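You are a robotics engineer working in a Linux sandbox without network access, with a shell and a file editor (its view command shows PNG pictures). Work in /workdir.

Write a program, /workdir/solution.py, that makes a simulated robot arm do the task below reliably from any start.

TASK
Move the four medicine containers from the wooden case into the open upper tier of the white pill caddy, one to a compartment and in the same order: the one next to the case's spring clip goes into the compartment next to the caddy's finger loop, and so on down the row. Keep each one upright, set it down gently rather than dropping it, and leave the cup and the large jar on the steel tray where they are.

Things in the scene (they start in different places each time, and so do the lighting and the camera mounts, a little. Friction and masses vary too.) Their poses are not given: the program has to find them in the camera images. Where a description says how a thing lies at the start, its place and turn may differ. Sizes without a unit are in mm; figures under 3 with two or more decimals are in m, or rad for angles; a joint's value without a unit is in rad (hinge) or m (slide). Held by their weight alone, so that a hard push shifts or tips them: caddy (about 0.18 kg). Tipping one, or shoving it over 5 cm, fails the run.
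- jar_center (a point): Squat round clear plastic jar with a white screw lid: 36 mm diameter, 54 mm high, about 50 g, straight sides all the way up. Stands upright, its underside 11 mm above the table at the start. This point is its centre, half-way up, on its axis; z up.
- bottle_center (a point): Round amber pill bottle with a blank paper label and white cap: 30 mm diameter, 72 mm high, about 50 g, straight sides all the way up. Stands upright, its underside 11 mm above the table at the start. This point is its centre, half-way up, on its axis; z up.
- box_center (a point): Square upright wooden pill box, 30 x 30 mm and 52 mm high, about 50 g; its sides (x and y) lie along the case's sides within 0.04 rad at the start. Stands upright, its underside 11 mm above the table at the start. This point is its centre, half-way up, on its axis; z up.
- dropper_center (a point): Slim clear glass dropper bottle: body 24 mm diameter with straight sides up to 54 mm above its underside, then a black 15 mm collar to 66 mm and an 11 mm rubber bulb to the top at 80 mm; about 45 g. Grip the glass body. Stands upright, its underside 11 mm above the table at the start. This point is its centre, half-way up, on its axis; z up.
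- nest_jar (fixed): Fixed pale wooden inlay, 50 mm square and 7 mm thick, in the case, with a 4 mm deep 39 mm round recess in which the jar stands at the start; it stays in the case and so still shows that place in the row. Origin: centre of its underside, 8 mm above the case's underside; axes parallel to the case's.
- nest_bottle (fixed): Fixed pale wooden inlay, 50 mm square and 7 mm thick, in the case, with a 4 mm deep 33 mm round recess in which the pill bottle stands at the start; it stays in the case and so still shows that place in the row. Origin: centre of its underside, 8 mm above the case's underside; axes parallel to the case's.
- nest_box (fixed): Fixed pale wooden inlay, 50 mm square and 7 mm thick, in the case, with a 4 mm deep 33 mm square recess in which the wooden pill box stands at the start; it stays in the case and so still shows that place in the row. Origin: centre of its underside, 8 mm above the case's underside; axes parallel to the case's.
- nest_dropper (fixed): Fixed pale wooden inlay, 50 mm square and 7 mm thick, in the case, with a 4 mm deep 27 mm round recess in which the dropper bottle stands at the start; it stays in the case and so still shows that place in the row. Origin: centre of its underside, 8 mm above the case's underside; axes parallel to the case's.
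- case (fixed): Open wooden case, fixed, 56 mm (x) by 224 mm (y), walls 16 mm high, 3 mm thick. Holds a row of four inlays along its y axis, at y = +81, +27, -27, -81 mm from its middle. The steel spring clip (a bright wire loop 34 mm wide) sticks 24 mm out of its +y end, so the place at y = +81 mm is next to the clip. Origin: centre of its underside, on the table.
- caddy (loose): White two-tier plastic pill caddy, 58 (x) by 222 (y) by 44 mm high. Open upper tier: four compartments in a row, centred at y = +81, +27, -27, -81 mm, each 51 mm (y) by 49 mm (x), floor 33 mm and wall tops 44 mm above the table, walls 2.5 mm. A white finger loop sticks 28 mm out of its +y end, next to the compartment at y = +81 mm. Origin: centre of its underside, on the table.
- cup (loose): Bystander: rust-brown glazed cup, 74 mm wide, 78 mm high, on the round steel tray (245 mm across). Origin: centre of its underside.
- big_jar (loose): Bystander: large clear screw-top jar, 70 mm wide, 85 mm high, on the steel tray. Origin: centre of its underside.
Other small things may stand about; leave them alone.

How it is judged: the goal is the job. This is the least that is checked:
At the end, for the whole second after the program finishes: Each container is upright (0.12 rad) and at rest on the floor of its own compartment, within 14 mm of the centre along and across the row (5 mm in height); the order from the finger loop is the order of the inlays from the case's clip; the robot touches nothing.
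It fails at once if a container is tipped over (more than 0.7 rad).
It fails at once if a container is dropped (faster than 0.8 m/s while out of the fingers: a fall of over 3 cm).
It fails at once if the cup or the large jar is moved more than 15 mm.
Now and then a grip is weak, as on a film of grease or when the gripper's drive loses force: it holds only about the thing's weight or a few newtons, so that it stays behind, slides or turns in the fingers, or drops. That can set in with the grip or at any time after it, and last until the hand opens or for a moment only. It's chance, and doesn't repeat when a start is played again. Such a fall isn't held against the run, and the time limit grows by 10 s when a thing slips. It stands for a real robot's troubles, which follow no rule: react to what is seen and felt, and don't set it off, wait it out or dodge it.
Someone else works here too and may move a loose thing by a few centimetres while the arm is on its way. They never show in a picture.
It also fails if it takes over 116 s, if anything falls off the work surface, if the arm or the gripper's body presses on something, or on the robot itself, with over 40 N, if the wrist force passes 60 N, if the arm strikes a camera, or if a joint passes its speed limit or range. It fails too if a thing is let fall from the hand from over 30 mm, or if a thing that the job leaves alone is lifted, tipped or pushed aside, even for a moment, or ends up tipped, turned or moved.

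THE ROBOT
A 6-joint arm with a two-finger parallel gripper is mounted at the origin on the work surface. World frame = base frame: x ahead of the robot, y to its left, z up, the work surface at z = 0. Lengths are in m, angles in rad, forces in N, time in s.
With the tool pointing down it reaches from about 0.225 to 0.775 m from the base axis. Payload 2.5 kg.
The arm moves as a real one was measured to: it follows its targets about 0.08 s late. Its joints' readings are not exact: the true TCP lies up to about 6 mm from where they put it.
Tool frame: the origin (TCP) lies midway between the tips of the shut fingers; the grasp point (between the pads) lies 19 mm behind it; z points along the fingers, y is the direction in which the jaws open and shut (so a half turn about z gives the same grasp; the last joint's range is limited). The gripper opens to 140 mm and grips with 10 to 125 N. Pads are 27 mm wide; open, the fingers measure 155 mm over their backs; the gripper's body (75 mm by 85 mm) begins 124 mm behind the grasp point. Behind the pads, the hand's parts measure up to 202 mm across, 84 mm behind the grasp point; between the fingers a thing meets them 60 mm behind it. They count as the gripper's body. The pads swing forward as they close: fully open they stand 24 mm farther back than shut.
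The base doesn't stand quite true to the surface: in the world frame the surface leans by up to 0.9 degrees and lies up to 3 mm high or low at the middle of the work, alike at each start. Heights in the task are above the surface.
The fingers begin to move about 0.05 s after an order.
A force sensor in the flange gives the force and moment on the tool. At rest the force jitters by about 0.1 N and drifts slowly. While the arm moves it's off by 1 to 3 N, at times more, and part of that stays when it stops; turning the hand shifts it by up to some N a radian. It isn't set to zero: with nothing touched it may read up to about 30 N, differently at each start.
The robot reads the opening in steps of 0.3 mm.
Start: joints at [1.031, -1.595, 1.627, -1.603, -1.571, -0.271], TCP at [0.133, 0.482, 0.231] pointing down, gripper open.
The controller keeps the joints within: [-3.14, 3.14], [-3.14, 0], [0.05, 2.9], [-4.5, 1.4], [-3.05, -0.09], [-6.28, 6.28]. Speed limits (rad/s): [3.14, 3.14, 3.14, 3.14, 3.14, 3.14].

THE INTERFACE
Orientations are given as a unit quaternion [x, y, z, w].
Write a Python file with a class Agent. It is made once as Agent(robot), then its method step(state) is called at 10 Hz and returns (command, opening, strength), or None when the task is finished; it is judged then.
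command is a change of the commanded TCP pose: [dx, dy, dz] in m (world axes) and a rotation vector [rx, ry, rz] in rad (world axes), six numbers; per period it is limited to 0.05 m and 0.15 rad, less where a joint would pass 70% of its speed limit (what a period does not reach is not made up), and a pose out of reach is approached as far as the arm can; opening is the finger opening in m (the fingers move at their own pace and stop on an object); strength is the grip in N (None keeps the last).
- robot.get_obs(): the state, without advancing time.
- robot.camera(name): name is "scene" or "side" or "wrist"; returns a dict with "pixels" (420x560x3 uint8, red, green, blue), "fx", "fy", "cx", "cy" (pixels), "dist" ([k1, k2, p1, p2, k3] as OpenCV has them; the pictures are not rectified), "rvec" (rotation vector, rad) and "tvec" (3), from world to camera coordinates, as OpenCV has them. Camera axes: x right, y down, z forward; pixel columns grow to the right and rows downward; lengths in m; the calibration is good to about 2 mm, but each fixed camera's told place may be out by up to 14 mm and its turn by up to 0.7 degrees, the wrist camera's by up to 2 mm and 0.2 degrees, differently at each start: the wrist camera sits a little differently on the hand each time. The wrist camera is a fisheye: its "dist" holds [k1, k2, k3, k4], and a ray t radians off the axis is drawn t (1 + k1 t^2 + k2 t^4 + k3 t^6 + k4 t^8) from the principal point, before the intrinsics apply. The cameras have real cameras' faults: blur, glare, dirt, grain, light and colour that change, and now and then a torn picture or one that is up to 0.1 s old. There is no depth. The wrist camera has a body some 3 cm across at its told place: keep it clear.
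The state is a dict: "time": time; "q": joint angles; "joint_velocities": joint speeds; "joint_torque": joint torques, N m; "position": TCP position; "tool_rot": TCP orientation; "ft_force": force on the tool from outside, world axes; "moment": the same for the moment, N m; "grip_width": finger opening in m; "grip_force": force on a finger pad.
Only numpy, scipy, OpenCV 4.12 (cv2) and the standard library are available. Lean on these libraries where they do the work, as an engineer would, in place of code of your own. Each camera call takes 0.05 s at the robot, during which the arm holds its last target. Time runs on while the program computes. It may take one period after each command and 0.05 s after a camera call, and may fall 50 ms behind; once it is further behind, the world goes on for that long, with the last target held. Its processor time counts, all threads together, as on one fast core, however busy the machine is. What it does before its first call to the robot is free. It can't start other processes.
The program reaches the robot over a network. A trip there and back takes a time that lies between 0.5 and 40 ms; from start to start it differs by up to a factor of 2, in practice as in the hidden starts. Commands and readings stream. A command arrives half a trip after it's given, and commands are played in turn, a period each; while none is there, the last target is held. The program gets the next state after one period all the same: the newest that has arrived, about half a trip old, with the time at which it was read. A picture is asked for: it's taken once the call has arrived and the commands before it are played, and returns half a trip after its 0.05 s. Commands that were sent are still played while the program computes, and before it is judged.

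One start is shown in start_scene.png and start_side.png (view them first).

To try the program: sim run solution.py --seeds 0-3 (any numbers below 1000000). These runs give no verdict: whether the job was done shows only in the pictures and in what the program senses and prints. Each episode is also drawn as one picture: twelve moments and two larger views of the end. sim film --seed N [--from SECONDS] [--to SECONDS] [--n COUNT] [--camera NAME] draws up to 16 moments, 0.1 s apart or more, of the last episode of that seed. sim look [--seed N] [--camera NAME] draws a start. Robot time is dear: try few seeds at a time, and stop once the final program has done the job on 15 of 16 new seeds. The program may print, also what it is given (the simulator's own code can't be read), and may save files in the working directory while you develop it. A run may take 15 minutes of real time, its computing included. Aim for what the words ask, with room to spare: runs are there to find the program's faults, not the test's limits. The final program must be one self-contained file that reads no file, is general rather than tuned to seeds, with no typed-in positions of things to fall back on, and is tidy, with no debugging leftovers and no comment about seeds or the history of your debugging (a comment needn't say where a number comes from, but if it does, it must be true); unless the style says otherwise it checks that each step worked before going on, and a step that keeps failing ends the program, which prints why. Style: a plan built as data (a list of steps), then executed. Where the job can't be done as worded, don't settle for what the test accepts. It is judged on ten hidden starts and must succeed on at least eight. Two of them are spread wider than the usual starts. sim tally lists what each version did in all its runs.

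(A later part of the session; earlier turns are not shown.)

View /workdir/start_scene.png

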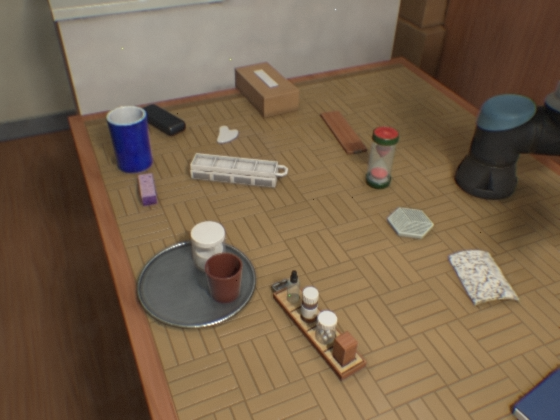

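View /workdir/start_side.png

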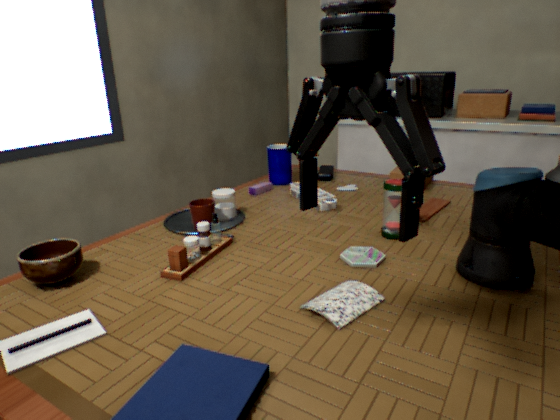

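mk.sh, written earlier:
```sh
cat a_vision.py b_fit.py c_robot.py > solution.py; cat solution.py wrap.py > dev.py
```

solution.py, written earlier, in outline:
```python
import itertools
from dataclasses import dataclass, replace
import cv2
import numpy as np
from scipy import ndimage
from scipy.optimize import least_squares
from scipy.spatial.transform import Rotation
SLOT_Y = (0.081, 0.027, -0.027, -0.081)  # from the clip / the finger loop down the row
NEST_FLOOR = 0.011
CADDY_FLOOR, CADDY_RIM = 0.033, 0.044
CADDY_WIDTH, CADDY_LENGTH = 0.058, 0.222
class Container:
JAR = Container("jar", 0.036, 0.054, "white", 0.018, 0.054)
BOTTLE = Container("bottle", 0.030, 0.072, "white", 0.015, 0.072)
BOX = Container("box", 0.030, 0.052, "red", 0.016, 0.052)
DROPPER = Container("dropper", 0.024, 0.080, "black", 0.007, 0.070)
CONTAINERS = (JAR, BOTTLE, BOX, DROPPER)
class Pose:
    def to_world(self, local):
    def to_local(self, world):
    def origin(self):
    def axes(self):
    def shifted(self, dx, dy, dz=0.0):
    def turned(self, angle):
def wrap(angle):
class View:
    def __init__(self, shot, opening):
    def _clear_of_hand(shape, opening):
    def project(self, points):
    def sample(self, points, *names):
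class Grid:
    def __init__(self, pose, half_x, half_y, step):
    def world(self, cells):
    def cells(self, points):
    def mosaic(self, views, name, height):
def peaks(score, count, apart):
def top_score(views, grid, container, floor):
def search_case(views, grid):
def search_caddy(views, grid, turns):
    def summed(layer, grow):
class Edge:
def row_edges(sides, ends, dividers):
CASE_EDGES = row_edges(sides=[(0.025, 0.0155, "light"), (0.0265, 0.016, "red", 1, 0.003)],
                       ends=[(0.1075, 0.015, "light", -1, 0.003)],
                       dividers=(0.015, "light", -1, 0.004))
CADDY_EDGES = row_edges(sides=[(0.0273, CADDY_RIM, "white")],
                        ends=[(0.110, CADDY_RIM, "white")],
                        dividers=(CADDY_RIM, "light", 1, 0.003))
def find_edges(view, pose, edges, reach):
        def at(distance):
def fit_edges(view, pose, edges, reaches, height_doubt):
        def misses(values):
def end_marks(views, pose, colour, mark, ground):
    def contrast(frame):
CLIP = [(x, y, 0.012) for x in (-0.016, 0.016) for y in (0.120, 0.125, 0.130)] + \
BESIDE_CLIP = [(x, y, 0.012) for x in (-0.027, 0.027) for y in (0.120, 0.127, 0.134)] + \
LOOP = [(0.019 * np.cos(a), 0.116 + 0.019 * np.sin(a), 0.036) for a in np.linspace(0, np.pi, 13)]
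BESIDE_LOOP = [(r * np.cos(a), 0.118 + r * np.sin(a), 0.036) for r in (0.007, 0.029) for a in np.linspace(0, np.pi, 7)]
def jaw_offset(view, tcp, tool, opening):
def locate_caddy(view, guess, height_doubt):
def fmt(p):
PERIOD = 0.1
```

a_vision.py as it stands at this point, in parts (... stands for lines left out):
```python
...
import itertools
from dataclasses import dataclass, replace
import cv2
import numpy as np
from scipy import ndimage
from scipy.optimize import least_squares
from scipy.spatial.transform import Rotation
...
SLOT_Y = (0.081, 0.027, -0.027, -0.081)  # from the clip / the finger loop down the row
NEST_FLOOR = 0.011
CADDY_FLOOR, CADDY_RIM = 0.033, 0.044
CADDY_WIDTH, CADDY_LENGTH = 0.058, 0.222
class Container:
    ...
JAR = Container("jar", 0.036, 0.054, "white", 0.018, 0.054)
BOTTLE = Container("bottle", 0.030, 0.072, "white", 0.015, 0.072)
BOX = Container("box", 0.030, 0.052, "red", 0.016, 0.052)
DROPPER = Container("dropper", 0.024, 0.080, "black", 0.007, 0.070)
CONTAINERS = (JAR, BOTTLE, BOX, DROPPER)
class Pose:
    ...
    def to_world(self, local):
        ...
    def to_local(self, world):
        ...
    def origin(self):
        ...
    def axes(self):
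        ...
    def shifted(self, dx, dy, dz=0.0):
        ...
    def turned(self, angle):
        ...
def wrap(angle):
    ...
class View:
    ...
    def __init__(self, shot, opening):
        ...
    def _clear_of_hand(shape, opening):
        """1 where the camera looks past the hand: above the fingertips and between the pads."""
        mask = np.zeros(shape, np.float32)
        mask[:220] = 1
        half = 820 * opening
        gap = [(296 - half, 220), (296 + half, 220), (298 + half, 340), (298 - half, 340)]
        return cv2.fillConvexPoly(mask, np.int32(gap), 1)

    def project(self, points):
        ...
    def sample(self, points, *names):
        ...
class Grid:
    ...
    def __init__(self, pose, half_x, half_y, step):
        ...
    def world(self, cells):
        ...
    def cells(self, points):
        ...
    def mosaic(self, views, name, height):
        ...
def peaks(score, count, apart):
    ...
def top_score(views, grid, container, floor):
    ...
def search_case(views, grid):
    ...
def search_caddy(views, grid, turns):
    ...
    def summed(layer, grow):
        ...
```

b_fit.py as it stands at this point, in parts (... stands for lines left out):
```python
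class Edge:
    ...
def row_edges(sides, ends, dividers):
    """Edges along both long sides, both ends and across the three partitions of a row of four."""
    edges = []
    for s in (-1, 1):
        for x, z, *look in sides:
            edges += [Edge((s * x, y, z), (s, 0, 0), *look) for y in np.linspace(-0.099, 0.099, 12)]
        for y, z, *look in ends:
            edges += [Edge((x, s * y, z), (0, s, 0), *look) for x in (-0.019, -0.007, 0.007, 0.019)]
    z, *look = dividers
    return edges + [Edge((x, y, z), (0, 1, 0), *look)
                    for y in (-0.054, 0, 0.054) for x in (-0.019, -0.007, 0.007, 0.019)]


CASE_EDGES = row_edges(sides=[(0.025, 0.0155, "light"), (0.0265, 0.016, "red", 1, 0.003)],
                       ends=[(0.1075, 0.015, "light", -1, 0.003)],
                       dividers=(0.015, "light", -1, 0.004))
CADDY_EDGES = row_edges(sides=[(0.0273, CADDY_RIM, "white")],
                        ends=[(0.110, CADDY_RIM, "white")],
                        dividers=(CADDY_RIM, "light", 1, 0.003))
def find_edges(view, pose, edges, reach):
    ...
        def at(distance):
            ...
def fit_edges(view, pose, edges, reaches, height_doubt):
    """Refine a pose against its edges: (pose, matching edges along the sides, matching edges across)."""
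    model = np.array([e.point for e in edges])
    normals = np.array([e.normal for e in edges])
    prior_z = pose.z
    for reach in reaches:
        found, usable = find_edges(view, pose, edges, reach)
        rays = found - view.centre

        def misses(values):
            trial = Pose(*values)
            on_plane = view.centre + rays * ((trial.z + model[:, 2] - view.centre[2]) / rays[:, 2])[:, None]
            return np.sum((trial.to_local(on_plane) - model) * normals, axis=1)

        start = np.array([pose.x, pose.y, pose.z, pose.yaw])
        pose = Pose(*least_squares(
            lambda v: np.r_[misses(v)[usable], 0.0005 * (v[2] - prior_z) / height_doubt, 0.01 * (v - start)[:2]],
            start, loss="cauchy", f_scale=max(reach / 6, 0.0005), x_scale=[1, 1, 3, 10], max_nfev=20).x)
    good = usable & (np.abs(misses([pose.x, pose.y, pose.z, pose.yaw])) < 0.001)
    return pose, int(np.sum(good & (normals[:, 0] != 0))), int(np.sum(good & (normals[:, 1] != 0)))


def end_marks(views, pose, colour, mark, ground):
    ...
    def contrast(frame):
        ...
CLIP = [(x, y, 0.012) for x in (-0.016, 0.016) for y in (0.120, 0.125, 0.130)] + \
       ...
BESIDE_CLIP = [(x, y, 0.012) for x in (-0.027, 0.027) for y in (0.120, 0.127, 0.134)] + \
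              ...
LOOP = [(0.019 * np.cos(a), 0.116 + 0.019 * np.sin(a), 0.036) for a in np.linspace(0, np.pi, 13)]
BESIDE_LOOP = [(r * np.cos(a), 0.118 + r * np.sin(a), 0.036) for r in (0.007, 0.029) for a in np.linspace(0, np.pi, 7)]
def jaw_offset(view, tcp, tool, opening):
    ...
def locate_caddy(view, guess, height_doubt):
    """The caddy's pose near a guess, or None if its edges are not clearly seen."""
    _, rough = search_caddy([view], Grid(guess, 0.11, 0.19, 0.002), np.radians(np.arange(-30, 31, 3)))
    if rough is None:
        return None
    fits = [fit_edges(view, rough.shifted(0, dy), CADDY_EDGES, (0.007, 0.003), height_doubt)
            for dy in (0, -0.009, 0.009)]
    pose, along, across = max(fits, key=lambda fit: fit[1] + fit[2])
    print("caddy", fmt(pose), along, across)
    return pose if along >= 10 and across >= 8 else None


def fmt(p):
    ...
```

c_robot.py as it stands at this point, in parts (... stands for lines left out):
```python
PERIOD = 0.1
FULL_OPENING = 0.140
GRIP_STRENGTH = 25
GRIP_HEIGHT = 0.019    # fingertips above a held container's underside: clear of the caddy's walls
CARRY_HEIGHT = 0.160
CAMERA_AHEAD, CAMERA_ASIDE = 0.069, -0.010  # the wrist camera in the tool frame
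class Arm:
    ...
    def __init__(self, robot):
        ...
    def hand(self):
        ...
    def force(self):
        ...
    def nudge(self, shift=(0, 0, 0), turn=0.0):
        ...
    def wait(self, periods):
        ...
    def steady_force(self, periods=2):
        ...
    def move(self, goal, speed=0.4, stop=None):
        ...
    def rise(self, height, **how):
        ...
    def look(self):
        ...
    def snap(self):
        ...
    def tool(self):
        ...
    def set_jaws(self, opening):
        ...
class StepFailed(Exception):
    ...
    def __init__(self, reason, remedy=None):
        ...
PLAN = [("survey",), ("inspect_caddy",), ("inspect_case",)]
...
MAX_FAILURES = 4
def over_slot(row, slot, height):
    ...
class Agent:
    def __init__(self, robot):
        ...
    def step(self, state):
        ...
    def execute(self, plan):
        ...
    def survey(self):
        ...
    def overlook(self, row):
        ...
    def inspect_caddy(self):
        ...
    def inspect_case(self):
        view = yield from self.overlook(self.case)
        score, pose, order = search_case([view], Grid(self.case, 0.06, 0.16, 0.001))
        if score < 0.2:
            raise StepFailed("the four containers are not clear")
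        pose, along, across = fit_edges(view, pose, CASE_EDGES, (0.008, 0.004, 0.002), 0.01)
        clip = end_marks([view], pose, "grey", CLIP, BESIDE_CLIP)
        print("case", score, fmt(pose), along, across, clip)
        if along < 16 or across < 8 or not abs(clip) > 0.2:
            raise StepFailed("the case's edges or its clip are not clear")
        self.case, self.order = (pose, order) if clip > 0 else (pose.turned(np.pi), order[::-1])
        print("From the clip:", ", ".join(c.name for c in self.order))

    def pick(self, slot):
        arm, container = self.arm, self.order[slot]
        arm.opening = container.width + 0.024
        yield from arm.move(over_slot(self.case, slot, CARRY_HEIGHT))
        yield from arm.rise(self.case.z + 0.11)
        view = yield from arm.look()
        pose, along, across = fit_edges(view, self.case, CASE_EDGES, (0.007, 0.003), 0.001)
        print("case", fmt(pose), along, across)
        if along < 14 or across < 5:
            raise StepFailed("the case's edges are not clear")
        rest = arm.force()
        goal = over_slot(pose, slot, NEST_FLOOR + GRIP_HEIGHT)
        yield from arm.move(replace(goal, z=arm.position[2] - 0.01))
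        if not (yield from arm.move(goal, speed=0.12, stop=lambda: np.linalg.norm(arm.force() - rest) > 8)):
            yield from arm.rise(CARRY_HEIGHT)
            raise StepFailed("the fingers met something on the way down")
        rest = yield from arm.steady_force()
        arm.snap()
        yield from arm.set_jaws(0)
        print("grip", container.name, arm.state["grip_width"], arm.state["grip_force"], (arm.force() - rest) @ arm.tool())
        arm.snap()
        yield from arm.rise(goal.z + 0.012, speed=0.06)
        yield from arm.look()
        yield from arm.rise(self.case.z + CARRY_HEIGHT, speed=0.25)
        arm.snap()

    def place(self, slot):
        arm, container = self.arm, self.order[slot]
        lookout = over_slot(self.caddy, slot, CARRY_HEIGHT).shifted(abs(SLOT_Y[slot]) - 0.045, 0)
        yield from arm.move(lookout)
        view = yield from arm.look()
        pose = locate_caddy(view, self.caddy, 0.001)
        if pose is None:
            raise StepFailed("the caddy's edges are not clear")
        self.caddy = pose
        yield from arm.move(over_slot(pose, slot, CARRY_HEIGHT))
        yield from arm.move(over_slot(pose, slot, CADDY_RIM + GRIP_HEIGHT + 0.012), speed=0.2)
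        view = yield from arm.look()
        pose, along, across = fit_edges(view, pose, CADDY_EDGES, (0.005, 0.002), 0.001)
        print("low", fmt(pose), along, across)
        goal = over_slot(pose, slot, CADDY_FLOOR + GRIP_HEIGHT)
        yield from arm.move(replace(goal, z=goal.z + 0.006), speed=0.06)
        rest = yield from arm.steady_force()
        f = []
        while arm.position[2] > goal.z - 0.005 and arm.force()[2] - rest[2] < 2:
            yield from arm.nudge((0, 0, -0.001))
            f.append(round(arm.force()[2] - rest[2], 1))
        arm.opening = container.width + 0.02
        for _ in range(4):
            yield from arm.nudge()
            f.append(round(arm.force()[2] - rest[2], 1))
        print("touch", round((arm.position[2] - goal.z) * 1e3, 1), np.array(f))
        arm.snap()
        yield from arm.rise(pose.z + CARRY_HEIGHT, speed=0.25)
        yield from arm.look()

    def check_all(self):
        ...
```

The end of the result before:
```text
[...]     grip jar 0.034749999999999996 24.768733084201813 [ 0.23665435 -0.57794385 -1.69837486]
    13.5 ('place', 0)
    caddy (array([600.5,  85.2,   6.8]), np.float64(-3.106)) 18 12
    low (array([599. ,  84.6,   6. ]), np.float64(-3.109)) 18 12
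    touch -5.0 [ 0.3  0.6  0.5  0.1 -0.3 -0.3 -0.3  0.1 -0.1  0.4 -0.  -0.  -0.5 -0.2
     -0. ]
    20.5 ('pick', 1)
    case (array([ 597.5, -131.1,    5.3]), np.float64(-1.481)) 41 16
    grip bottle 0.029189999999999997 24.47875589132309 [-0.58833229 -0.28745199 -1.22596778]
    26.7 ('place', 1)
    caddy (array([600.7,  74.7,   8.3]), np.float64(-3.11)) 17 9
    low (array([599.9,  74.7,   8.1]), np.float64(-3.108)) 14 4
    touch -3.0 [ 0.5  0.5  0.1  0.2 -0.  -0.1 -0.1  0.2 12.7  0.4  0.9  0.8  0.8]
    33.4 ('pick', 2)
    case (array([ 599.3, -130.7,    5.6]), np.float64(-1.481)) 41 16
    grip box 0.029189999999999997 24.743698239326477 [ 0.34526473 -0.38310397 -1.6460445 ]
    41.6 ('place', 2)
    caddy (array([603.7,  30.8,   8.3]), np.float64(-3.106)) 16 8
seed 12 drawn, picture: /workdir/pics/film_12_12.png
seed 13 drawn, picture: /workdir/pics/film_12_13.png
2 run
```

```bash
cd /workdir; cat > sheet.py <<'E'
import sys,pickle,cv2,numpy as np
P,S=pickle.load(open(sys.argv[1],'rb'))
a,b=float(sys.argv[2]),float(sys.argv[3]); crop=len(sys.argv)<=4
im=[]
for i,p in enumerate(P):
    if a<=p['state']['time']<=b:
        x=p['shot']['pixels'][:,:,::-1]
        x=(x[:340,170:420] if crop else x).copy()
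        cv2.putText(x,'%d %.1f %s'%(i,p['state']['time'],[n for n in p['stack'] if n not in('snap','look')][0]),(2,12),0,.45,(0,255,255));im.append(x)
n=7 if crop else 3
im+=[im[0]*0]*(-len(im)%n)
cv2.imwrite('m.png',np.vstack([np.hstack(im[i:i+n]) for i in range(0,len(im),n)]))
E
python3 sheet.py log/215448611.pkl 8 20; cp m.png m2.png; python3 sheet.py log/215448687.pkl 7 50
```

View /workdir/m2.png

View /workdir/pics/film_12_13.png

```text
Traceback (most recent call last):
  File "/workdir/sheet.py", line 2, in <module>
    P,S=pickle.load(open(sys.argv[1],'rb'))
                    ~~~~^^^^^^^^^^^^^^^^^^
FileNotFoundError: [Errno 2] No such file or directory: 'log/215448687.pkl'
```

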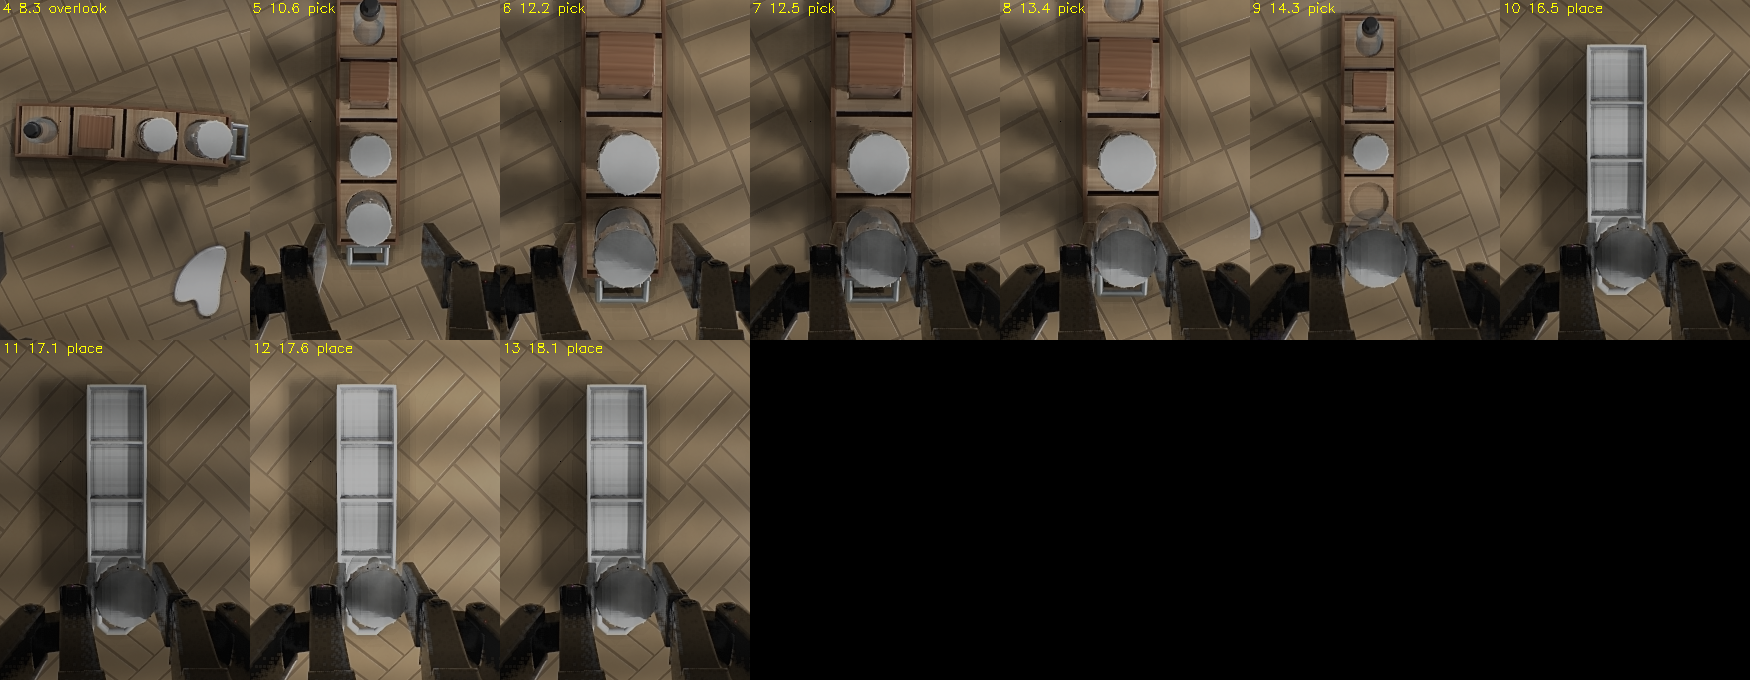

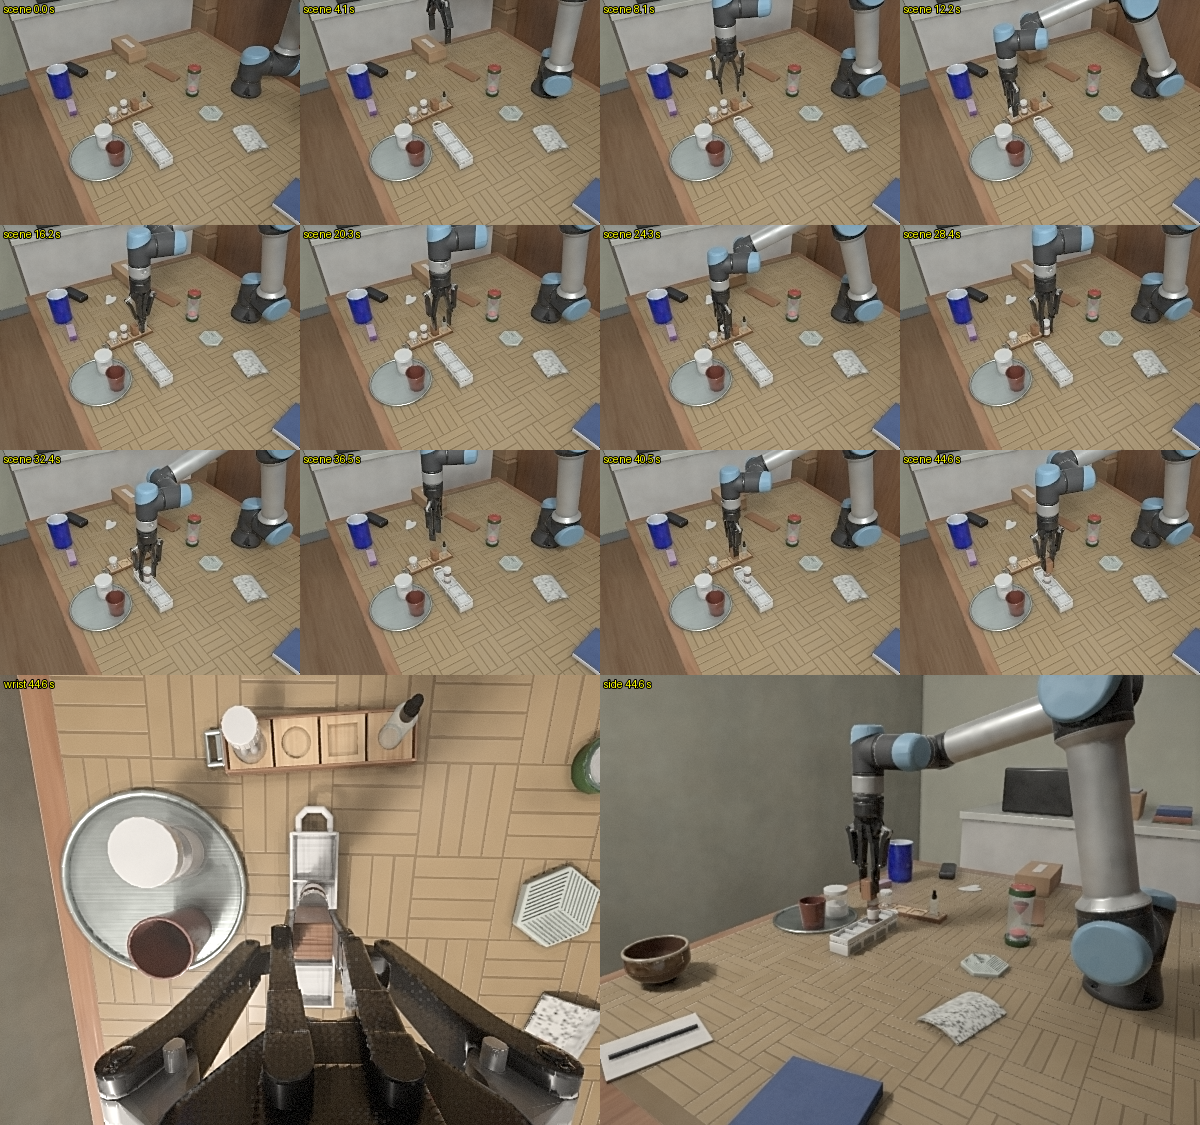

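```bash
cd /workdir; sim film --seed 13 --from 11.4 --to 13.6 --n 12 --camera wrist
```

```text
picture: /workdir/pics/part_0_13.png
```

View /workdir/pics/part_0_13.png

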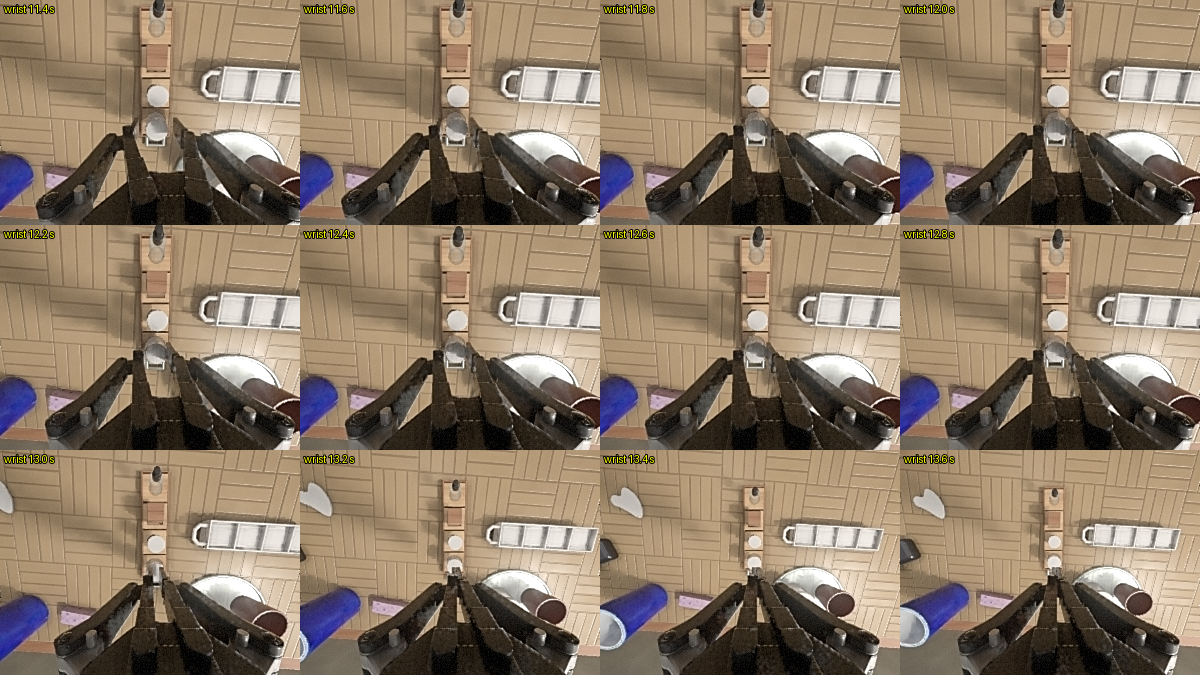

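```bash
cd /workdir; python3 - <<'E'
import re
def sub(f,a,b):
    s=open(f).read(); assert a in s,(f,a); open(f,'w').write(s.replace(a,b))
sub('a_vision.py','''        mask[:220] = 1
''','''        if opening < 0.040:  # something may hang from the fingers
            mask[:195] = 1
            return mask
        mask[:220] = 1
''')
sub('b_fit.py','for x in (-0.019, -0.007, 0.007, 0.019)]\n    z,','for x in (-0.022, -0.011, 0, 0.011, 0.022)]\n    z,')
sub('b_fit.py','''(pose, matching edges along the sides, matching edges across)''','''(pose, how many match along the sides, at the ends and at the partitions)''')
sub('b_fit.py','''    return pose, int(np.sum(good & (normals[:, 0] != 0))), int(np.sum(good & (normals[:, 1] != 0)))''','''    side, outer = normals[:, 0] != 0, np.abs(model[:, 1]) > 0.1
    return pose, int(np.sum(good & side)), int(np.sum(good & outer)), int(np.sum(good & ~side & ~outer))''')
sub('b_fit.py','''            for dy in (0, -0.009, 0.009)]
    pose, along, across = max(fits, key=lambda fit: fit[1] + fit[2])
    print("caddy", fmt(pose), along, across)
    return pose if along >= 10 and across >= 8 else None''','''            for dy in (0, -0.01, 0.01, -0.02, 0.02)]
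    pose, sides, ends, partitions = max(fits, key=lambda fit: fit[1] / 2 + fit[2] + fit[3])
    print("caddy", fmt(pose), sides, ends, partitions)
    return pose if sides >= 10 and ends >= 2 and partitions >= 3 else None''')
sub('c_robot.py','pose, along, across = fit','pose, along, ends, across = fit')
sub('c_robot.py','across < 8','across < 5');sub('c_robot.py','14 or across < 5','14 or across < 4')
sub('c_robot.py','''        yield from arm.rise(self.case.z + CARRY_HEIGHT, speed=0.25)
        arm.snap()
''','''        yield from arm.rise(self.case.z + CARRY_HEIGHT, speed=0.25)
        arm.snap()
        if arm.state["grip_width"] < container.width - 0.005:
            raise StepFailed("lost")
''')
sub('c_robot.py','''        pose = locate_caddy(view, self.caddy, 0.001)
''','''        if arm.state["grip_width"] < container.width - 0.005:
            print("DROPPED"); arm.opening = FULL_OPENING
            yield from arm.rise(0.25)
            yield from arm.look()
            return
        pose = locate_caddy(view, self.caddy, 0.001)
''')
sub('c_robot.py','''        goal = over_slot(pose, slot, CADDY_FLOOR + GRIP_HEIGHT)
''','''        goal = over_slot(pose, slot, CADDY_FLOOR + GRIP_HEIGHT)
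''')
E
cat > wrap.py <<'E'


import pickle, time, sys, os
_Agent = Agent
class _Spy:
    def __init__(s, r):
        s.r = r; s.name = 'log/%d_%d.pkl' % (time.time() % 1e6, os.getpid()); s.f = open(s.name, 'wb'); print(s.name)
    def get_obs(s): return s.r.get_obs()
    def put(s, x): pickle.dump(x, s.f); s.f.flush()
    def camera(s, n):
        c = s.r.camera(n); f = sys._getframe(1); names = []
        while f: names.append(f.f_code.co_name); f = f.f_back
        a = s.agent
        s.put(dict(shot=c, state=a.arm.state, stack=names[:7], cam=n, err=a.arm.camera_error,
            case=a.case and a.case.__dict__, caddy=a.caddy and a.caddy.__dict__, order=a.order and [k.name for k in a.order]))
        return c
class Agent(_Agent):
    def __init__(s, r):
        s.spy = _Spy(r); s.spy.agent = s; super().__init__(s.spy)
    def step(s, st):
        s.spy.put(st)
        return super().step(st)
E
cat > lg.py <<'E'
import pickle
def load(f):
    P,S=[],[];h=open(f,'rb')
    while 1:
        try:x=pickle.load(h)
        except Exception:break
        if isinstance(x,tuple):return x
        (P if 'shot' in x else S).append(x)
    return P,S
E
sed -i "s/^P,S=.*/from lg import load;P,S=load(sys.argv[1])/" sheet.py; sh mk.sh
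python3 -c "
from solution import *
from lg import load
import time
P,S=load('log/215448611.pkl')
for p in P[10:]:
    t=time.time();locate_caddy(View(p['shot'],p['state']['grip_width']),Pose(**p['caddy']),.001);print(time.time()-t)
" && sim run dev.py --seeds 12-15
```

```text
caddy (array([422.4, 277.2,   9.2]), np.float64(-2.401)) 16 5 8
0.15603065490722656
caddy (array([422.4, 277.2,   9. ]), np.float64(-2.4)) 16 5 8
0.15979766845703125
caddy (array([422.4, 277.2,   9.1]), np.float64(-2.399)) 16 5 8
0.15705561637878418
caddy (array([422.4, 277.2,   9. ]), np.float64(-2.4)) 16 5 8
0.1453235149383545
seed 12: ran (63.91 s, 0.33 s of it while the program computed)
  peaks (forces smoothed over 0.04 s; joint_speed as a share of its limit): {'wrist_N': 17.93, 'joint_speed': 0.47}
  printed:
    log/215659_15631.pkl
    0.0 ('survey',)
    [np.float64(-0.000500000000000013), np.float64(-0.0007000000000000127), np.float64(-0.0004000000000000136)] 0.50404555 0.5935906767845154
    3.9 ('inspect_caddy',)
    caddy (array([424.1, 279.5,   8.7]), np.float64(0.739)) 20 10 12
    loop -0.8915671
    6.1 ('inspect_case',)
    case 0.6925072 (array([ 525.5, -286.7,    5.1]), np.float64(-1.998)) 34 12 0.82522494
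    From the clip: jar, bottle, box, dropper
    8.3 ('pick', 0)
    case (array([ 524.7, -288.3,    4.7]), np.float64(-1.997)) 40 12
    grip jar 0.034749999999999996 24.668245017528534 [ 0.23198385 -0.23788235 -1.1312701 ]
    14.3 ('place', 0)
    caddy (array([422.8, 277.4,   8.9]), np.float64(-2.401)) 16 5 8
    low (array([421.9, 276.2,   9.1]), np.float64(-2.401)) 16 8
    touch -1.0 [ 0.1 -0.2 -0.1 -0.3  0.3 -0.6 15.6 -0.5 -0.2 -0.3  0. ]
    21.2 ('pick', 1)
    case (array([ 525. , -287.5,    4.8]), np.float64(-1.997)) 39 10
    grip bottle 0.029189999999999997 24.52120006084442 [ 0.00809435 -0.54029479 -1.05618904]
    27.4 ('place', 1)
    caddy (array([422.8, 277.2,   9. ]), np.float64(-2.399)) 16 5 8
    low (array([422.5, 277.1,   9.8]), np.float64(-2.4)) 12 4
    touch -1.0 [0.7 0.7 0.8 0.6 0.1 0.1 9.2 0.7 0.7 0.8 0.6]
    34.1 ('pick', 2)
    case (array([ 527.4, -287.5,    6. ]), np.float64(-1.998)) 38 12
    grip box 0.029189999999999997 24.7168430685997 [ 3.26783874e-01 -1.84380603e-03 -2.15964035e+00]
    41.0 ('place', 2)
    caddy (array([425.6, 278.9,   8.3]), np.float64(-2.405)) 13 5 8
    low (array([424.9, 277.8,   7.8]), np.float64(-2.402)) 12 4
    touch -1.0 [0.2 0.1 0.2 1.2 1.1 1.7 2.1 0.5 1.  1.1 1.1]
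    47.8 ('pick', 3)
    case (array([ 527.7, -286.9,    6.3]), np.float64(-1.997)) 35 12
    grip dropper 0.022518 25.401987433433533 [-0.0361815  -0.56841098 -1.20463832]
    54.1 ('place', 3)
    caddy (array([425.8, 279. ,   7.7]), np.float64(-2.406)) 12 5 8
    low (array([425.2, 278.6,   8.6]), np.float64(-2.401)) 14 7
    touch 2.0 [-0.1  0.6  0.9  8.9  2.1  1.7  1.9  2. ]
    60.7 ('check_all',)
    62.6 s: all four containers stand in the caddy.
seed 13: ran (46.12 s, 0.38 s of it while the program computed)
  peaks (forces smoothed over 0.04 s; joint_speed as a share of its limit): {'wrist_N': 15.25, 'joint_speed': 0.55}; upsets: ['caddy was moved 32 mm at 5.2 s']
  printed:
    log/215659_15632.pkl
    0.0 ('survey',)
    [np.float64(0.0007999999999999848), np.float64(0.0004999999999999853), np.float64(0.0008999999999999841)] 0.48373872 0.6717955470085144
    3.9 ('inspect_caddy',)
    caddy (array([602.6,  85.6,   4.2]), np.float64(0.037)) 16 10 12
    loop -0.96277434
    5.9 ('inspect_case',)
    case 0.600416 (array([ 599.8, -131.2,    5.7]), np.float64(-1.481)) 41 12 0.6312832
    From the clip: jar, bottle, box, dropper
    7.6 ('pick', 0)
    case (array([ 597.6, -131.7,    4.6]), np.float64(-1.482)) 43 12
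    grip jar 0.034749999999999996 24.767725467681885 [-0.65454096 -0.37024825 -1.28344654]
    13.6 ('place', 0)
    caddy (array([600.5,  85.1,   6.7]), np.float64(-3.104)) 16 5 8
    low (array([599. ,  84.5,   6.6]), np.float64(-3.109)) 16 8
    touch -2.0 [ 0.7  0.1 -0.3 -0.1 -0.3 -0.  -0.5 13.5  1.   0.1  0.4  0.2]
    20.3 ('pick', 1)
    case (array([ 597.4, -131.1,    5.2]), np.float64(-1.481)) 38 10
    grip bottle 0.029189999999999997 24.485124349594116 [-0.63374316 -0.20955102 -1.52054443]
    26.3 ('place', 1)
    caddy (array([600.5,  85.1,   6.8]), np.float64(-3.108)) 16 5 8
    low (array([599.8,  84.9,   7. ]), np.float64(-3.107)) 12 4
    touch -2.0 [ 0.2  0.2 -0.6 -0.3  0.4  0.3 -0.5 12.6 -0.   0.4  0.1  0.2]
    32.9 ('pick', 2)
    case (array([ 599.3, -130.7,    5.5]), np.float64(-1.482)) 39 11
    grip box 0.029189999999999997 24.70790684223175 [-0.11186822  0.01914291 -1.43447762]
    41.3 ('place', 2)
    caddy (array([601.7,  84.6,   6.9]), np.float64(-3.104)) 16 0 6
    43.1 s: place 2 failed: the caddy's edges are not clear
    43.1 ('place', 2)
    caddy (array([601.7,  84.5,   6.8]), np.float64(-3.103)) 16 0 6
    43.7 s: place 2 failed: the caddy's edges are not clear
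    43.7 ('place', 2)
    caddy (array([601.7,  84.5,   6.9]), np.float64(-3.104)) 16 0 6
    44.2 s: place 2 failed: the caddy's edges are not clear
    44.2 ('place', 2)
    caddy (array([601.7,  84.5,   6.8]), np.float64(-3.104)) 16 1 6
    44.8 s: place 2 failed: the caddy's edges are not clear
    Giving up: this step keeps failing.
seed 14: ran (59.6 s, 0.42 s of it while the program computed)
  peaks (forces smoothed over 0.04 s; joint_speed as a share of its limit): {'wrist_N': 17.68, 'joint_speed': 0.58}
  printed:
    log/215660_15635.pkl
    0.0 ('survey',)
    [np.float64(0.00029999999999998604), np.float64(0.00019999999999998578), np.float64(0.0004999999999999848)] 0.5421145 0.5602769255638123
    3.9 ('inspect_caddy',)
    caddy (array([586.2,  84.3,   5.2]), np.float64(1.374)) 24 10 12
    loop 0.95560384
    5.8 ('inspect_case',)
    case 0.68310773 (array([ 627.3, -247.7,    2.9]), np.float64(2.279)) 42 12 0.82984036
    From the clip: jar, box, bottle, dropper
    7.4 ('pick', 0)
    case (array([ 626.6, -245.9,    3.6]), np.float64(2.278)) 38 12
    grip jar 0.034749999999999996 24.70721572637558 [-0.03116025  0.68034118 -1.24808964]
    13.5 ('place', 0)
    caddy (array([587.6,  86.2,   5.7]), np.float64(1.376)) 16 5 8
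    low (array([586.6,  86.8,   8.3]), np.float64(1.376)) 16 8
    touch -3.0 [-0.1 -0.4 -0.3 -0.5 -1.  -0.7 -0.9 -0.7 15.3 -0.5  0.3  0.2  0.5]
    20.1 ('pick', 1)
    case (array([ 627.5, -246.1,    3.4]), np.float64(2.279)) 37 10
    grip box 0.029189999999999997 24.48874533176422 [ 0.136094    0.03391359 -1.3095012 ]
    25.9 ('place', 1)
    caddy (array([587.5,  86.6,   6.2]), np.float64(1.375)) 16 5 8
    low (array([586.6,  85.8,   6.6]), np.float64(1.374)) 12 4
    touch -2.0 [-0.3 -0.2 -0.1 -0.2  0.1  0.2  0.5 15.3 -0.2  1.   1.1  1.3]
    32.3 ('pick', 2)
    case (array([ 628.8, -246.8,    3.2]), np.float64(2.279)) 40 10
    grip bottle 0.029189999999999997 24.943715929985046 [ 0.00653635 -0.23851025 -0.8699037 ]
    38.8 ('place', 2)
    caddy (array([587.7,  84. ,   4.4]), np.float64(1.374)) 16 5 8
    low (array([587.1,  84. ,   4. ]), np.float64(1.376)) 12 4
    touch 3.0 [-0.5  0.   6.4  0.3  0.9  0.8  0.9]
    44.5 ('pick', 3)
    case (array([ 629.6, -247.2,    3.1]), np.float64(2.279)) 36 12
    grip dropper 0.022795999999999997 25.72693705558777 [ 0.49460064  0.33366916 -0.79622364]
    50.3 ('place', 3)
    caddy (array([587.6,  83.9,   3.9]), np.float64(1.377)) 16 5 8
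    low (array([586.7,  82.8,   4.4]), np.float64(1.374)) 16 8
    touch -1.0 [ 0.   0.2  0.2 -0.6 -0.4  0.3 11.9 -0.1  0.6  0.4  0.5]
    56.4 ('check_all',)
    58.2 s: all four containers stand in the caddy.
seed 15: ran (68.67 s, 0.42 s of it while the program computed)
  peaks (forces smoothed over 0.04 s; joint_speed as a share of its limit): {'wrist_N': 18.58, 'joint_speed': 0.65}
  printed:
    log/215659_15634.pkl
    0.0 ('survey',)
    [np.float64(-0.0021000000000000103), np.float64(-0.0025000000000000096), np.float64(-0.0020000000000000104)] 0.5244931 0.6578266620635986
    3.9 ('inspect_caddy',)
    caddy (array([ 424.9, -203.3,    4.4]), np.float64(2.186)) 24 10 12
    loop -0.9173904
    5.6 ('inspect_case',)
    case 0.60125977 (array([509.2,  89.7,   8.6]), np.float64(-2.841)) 32 12 0.76817024
    From the clip: box, jar, dropper, bottle
    7.1 ('pick', 0)
    case (array([507.5,  87.1,   7.7]), np.float64(-2.841)) 39 12
    grip box 0.029467999999999998 24.532203376293182 [-0.72758555  0.30182337 -1.00188912]
    13.4 ('place', 0)
    caddy (array([ 424.3, -204.8,    4.4]), np.float64(-0.954)) 16 5 8
    low (array([ 423.9, -204.7,    4. ]), np.float64(-0.953)) 16 8
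    touch 1.0 [ 0.7  0.6  0.4  1.5 16.4 -0.2  0.3  0.3  0.2]
    20.0 ('pick', 1)
    case (array([508.1,  88.1,   8.2]), np.float64(-2.843)) 34 10
    grip jar 0.034749999999999996 24.71806526184082 [ 0.06658472 -0.55126126 -2.21584342]
    26.2 s: pick 1 failed: lost
    26.2 ('pick', 1)
    case (array([508.1,  88.2,   8.3]), np.float64(-2.843)) 34 10
    grip jar 0.034749999999999996 24.71756637096405 [-0.41995286  0.1143731  -1.39674119]
    30.8 ('place', 1)
    caddy (array([ 424.1, -204.9,    4.1]), np.float64(-0.955)) 16 4 8
    low (array([ 423.2, -204.3,    3.9]), np.float64(-0.953)) 12 4
    touch 2.0 [0.3 0.2 0.5 9.7 0.3 0.8 1.1 0.8]
    37.2 ('pick', 2)
    case (array([509.5,  88.4,   8.3]), np.float64(-2.843)) 26 12
    grip dropper 0.022518 25.69330930709839 [ 0.16942843 -0.30606127 -1.35057213]
    42.9 ('place', 2)
    caddy (array([ 536. , -297.2,    4.1]), np.float64(-0.955)) 0 0 0
    46.7 s: place 2 failed: the caddy's edges are not clear
    46.7 ('place', 2)
    caddy (array([ 422.2, -204.1,    4.5]), np.float64(-0.956)) 16 5 6
    low (array([ 422.3, -203.8,    4.7]), np.float64(-0.954)) 12 3
    touch 1.0 [-0.2 -0.7 -0.1 -0.3  8.7 -0.2  0.4  0.4  0.5]
    51.7 ('pick', 3)
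    case (array([510.2,  89.4,   8.5]), np.float64(-2.843)) 30 12
    grip bottle 0.029189999999999997 24.648371636867523 [-0.03431002  0.18007747 -1.34692197]
    58.1 ('place', 3)
    caddy (array([ 534. , -296.5,    4.5]), np.float64(-0.956)) 0 0 0
    60.2 s: place 3 failed: the caddy's edges are not clear
    60.2 ('place', 3)
    caddy (array([ 421.9, -204.3,    6.4]), np.float64(-0.954)) 16 5 5
    low (array([ 421.8, -203.2,    6.1]), np.float64(-0.954)) 16 5
    touch -1.0 [-0.  -0.6  0.1  0.3 -0.3  0.7 17.7  1.3  0.6  0.7  0.9]
    65.5 ('check_all',)
    67.3 s: all four containers stand in the caddy.
seed 12 drawn, picture: /workdir/pics/film_16_12.png
seed 13 drawn, picture: /workdir/pics/film_16_13.png
seed 14 drawn, picture: /workdir/pics/film_16_14.png
seed 15 drawn, picture: /workdir/pics/film_16_15.png
4 run
```

```bash
cd /workdir; python3 sheet.py log/215659_15632.pkl 26 44; cp m.png m2.png; python3 sheet.py log/215659_15634.pkl 7 70
```

View /workdir/m2.png

View /workdir/m.png

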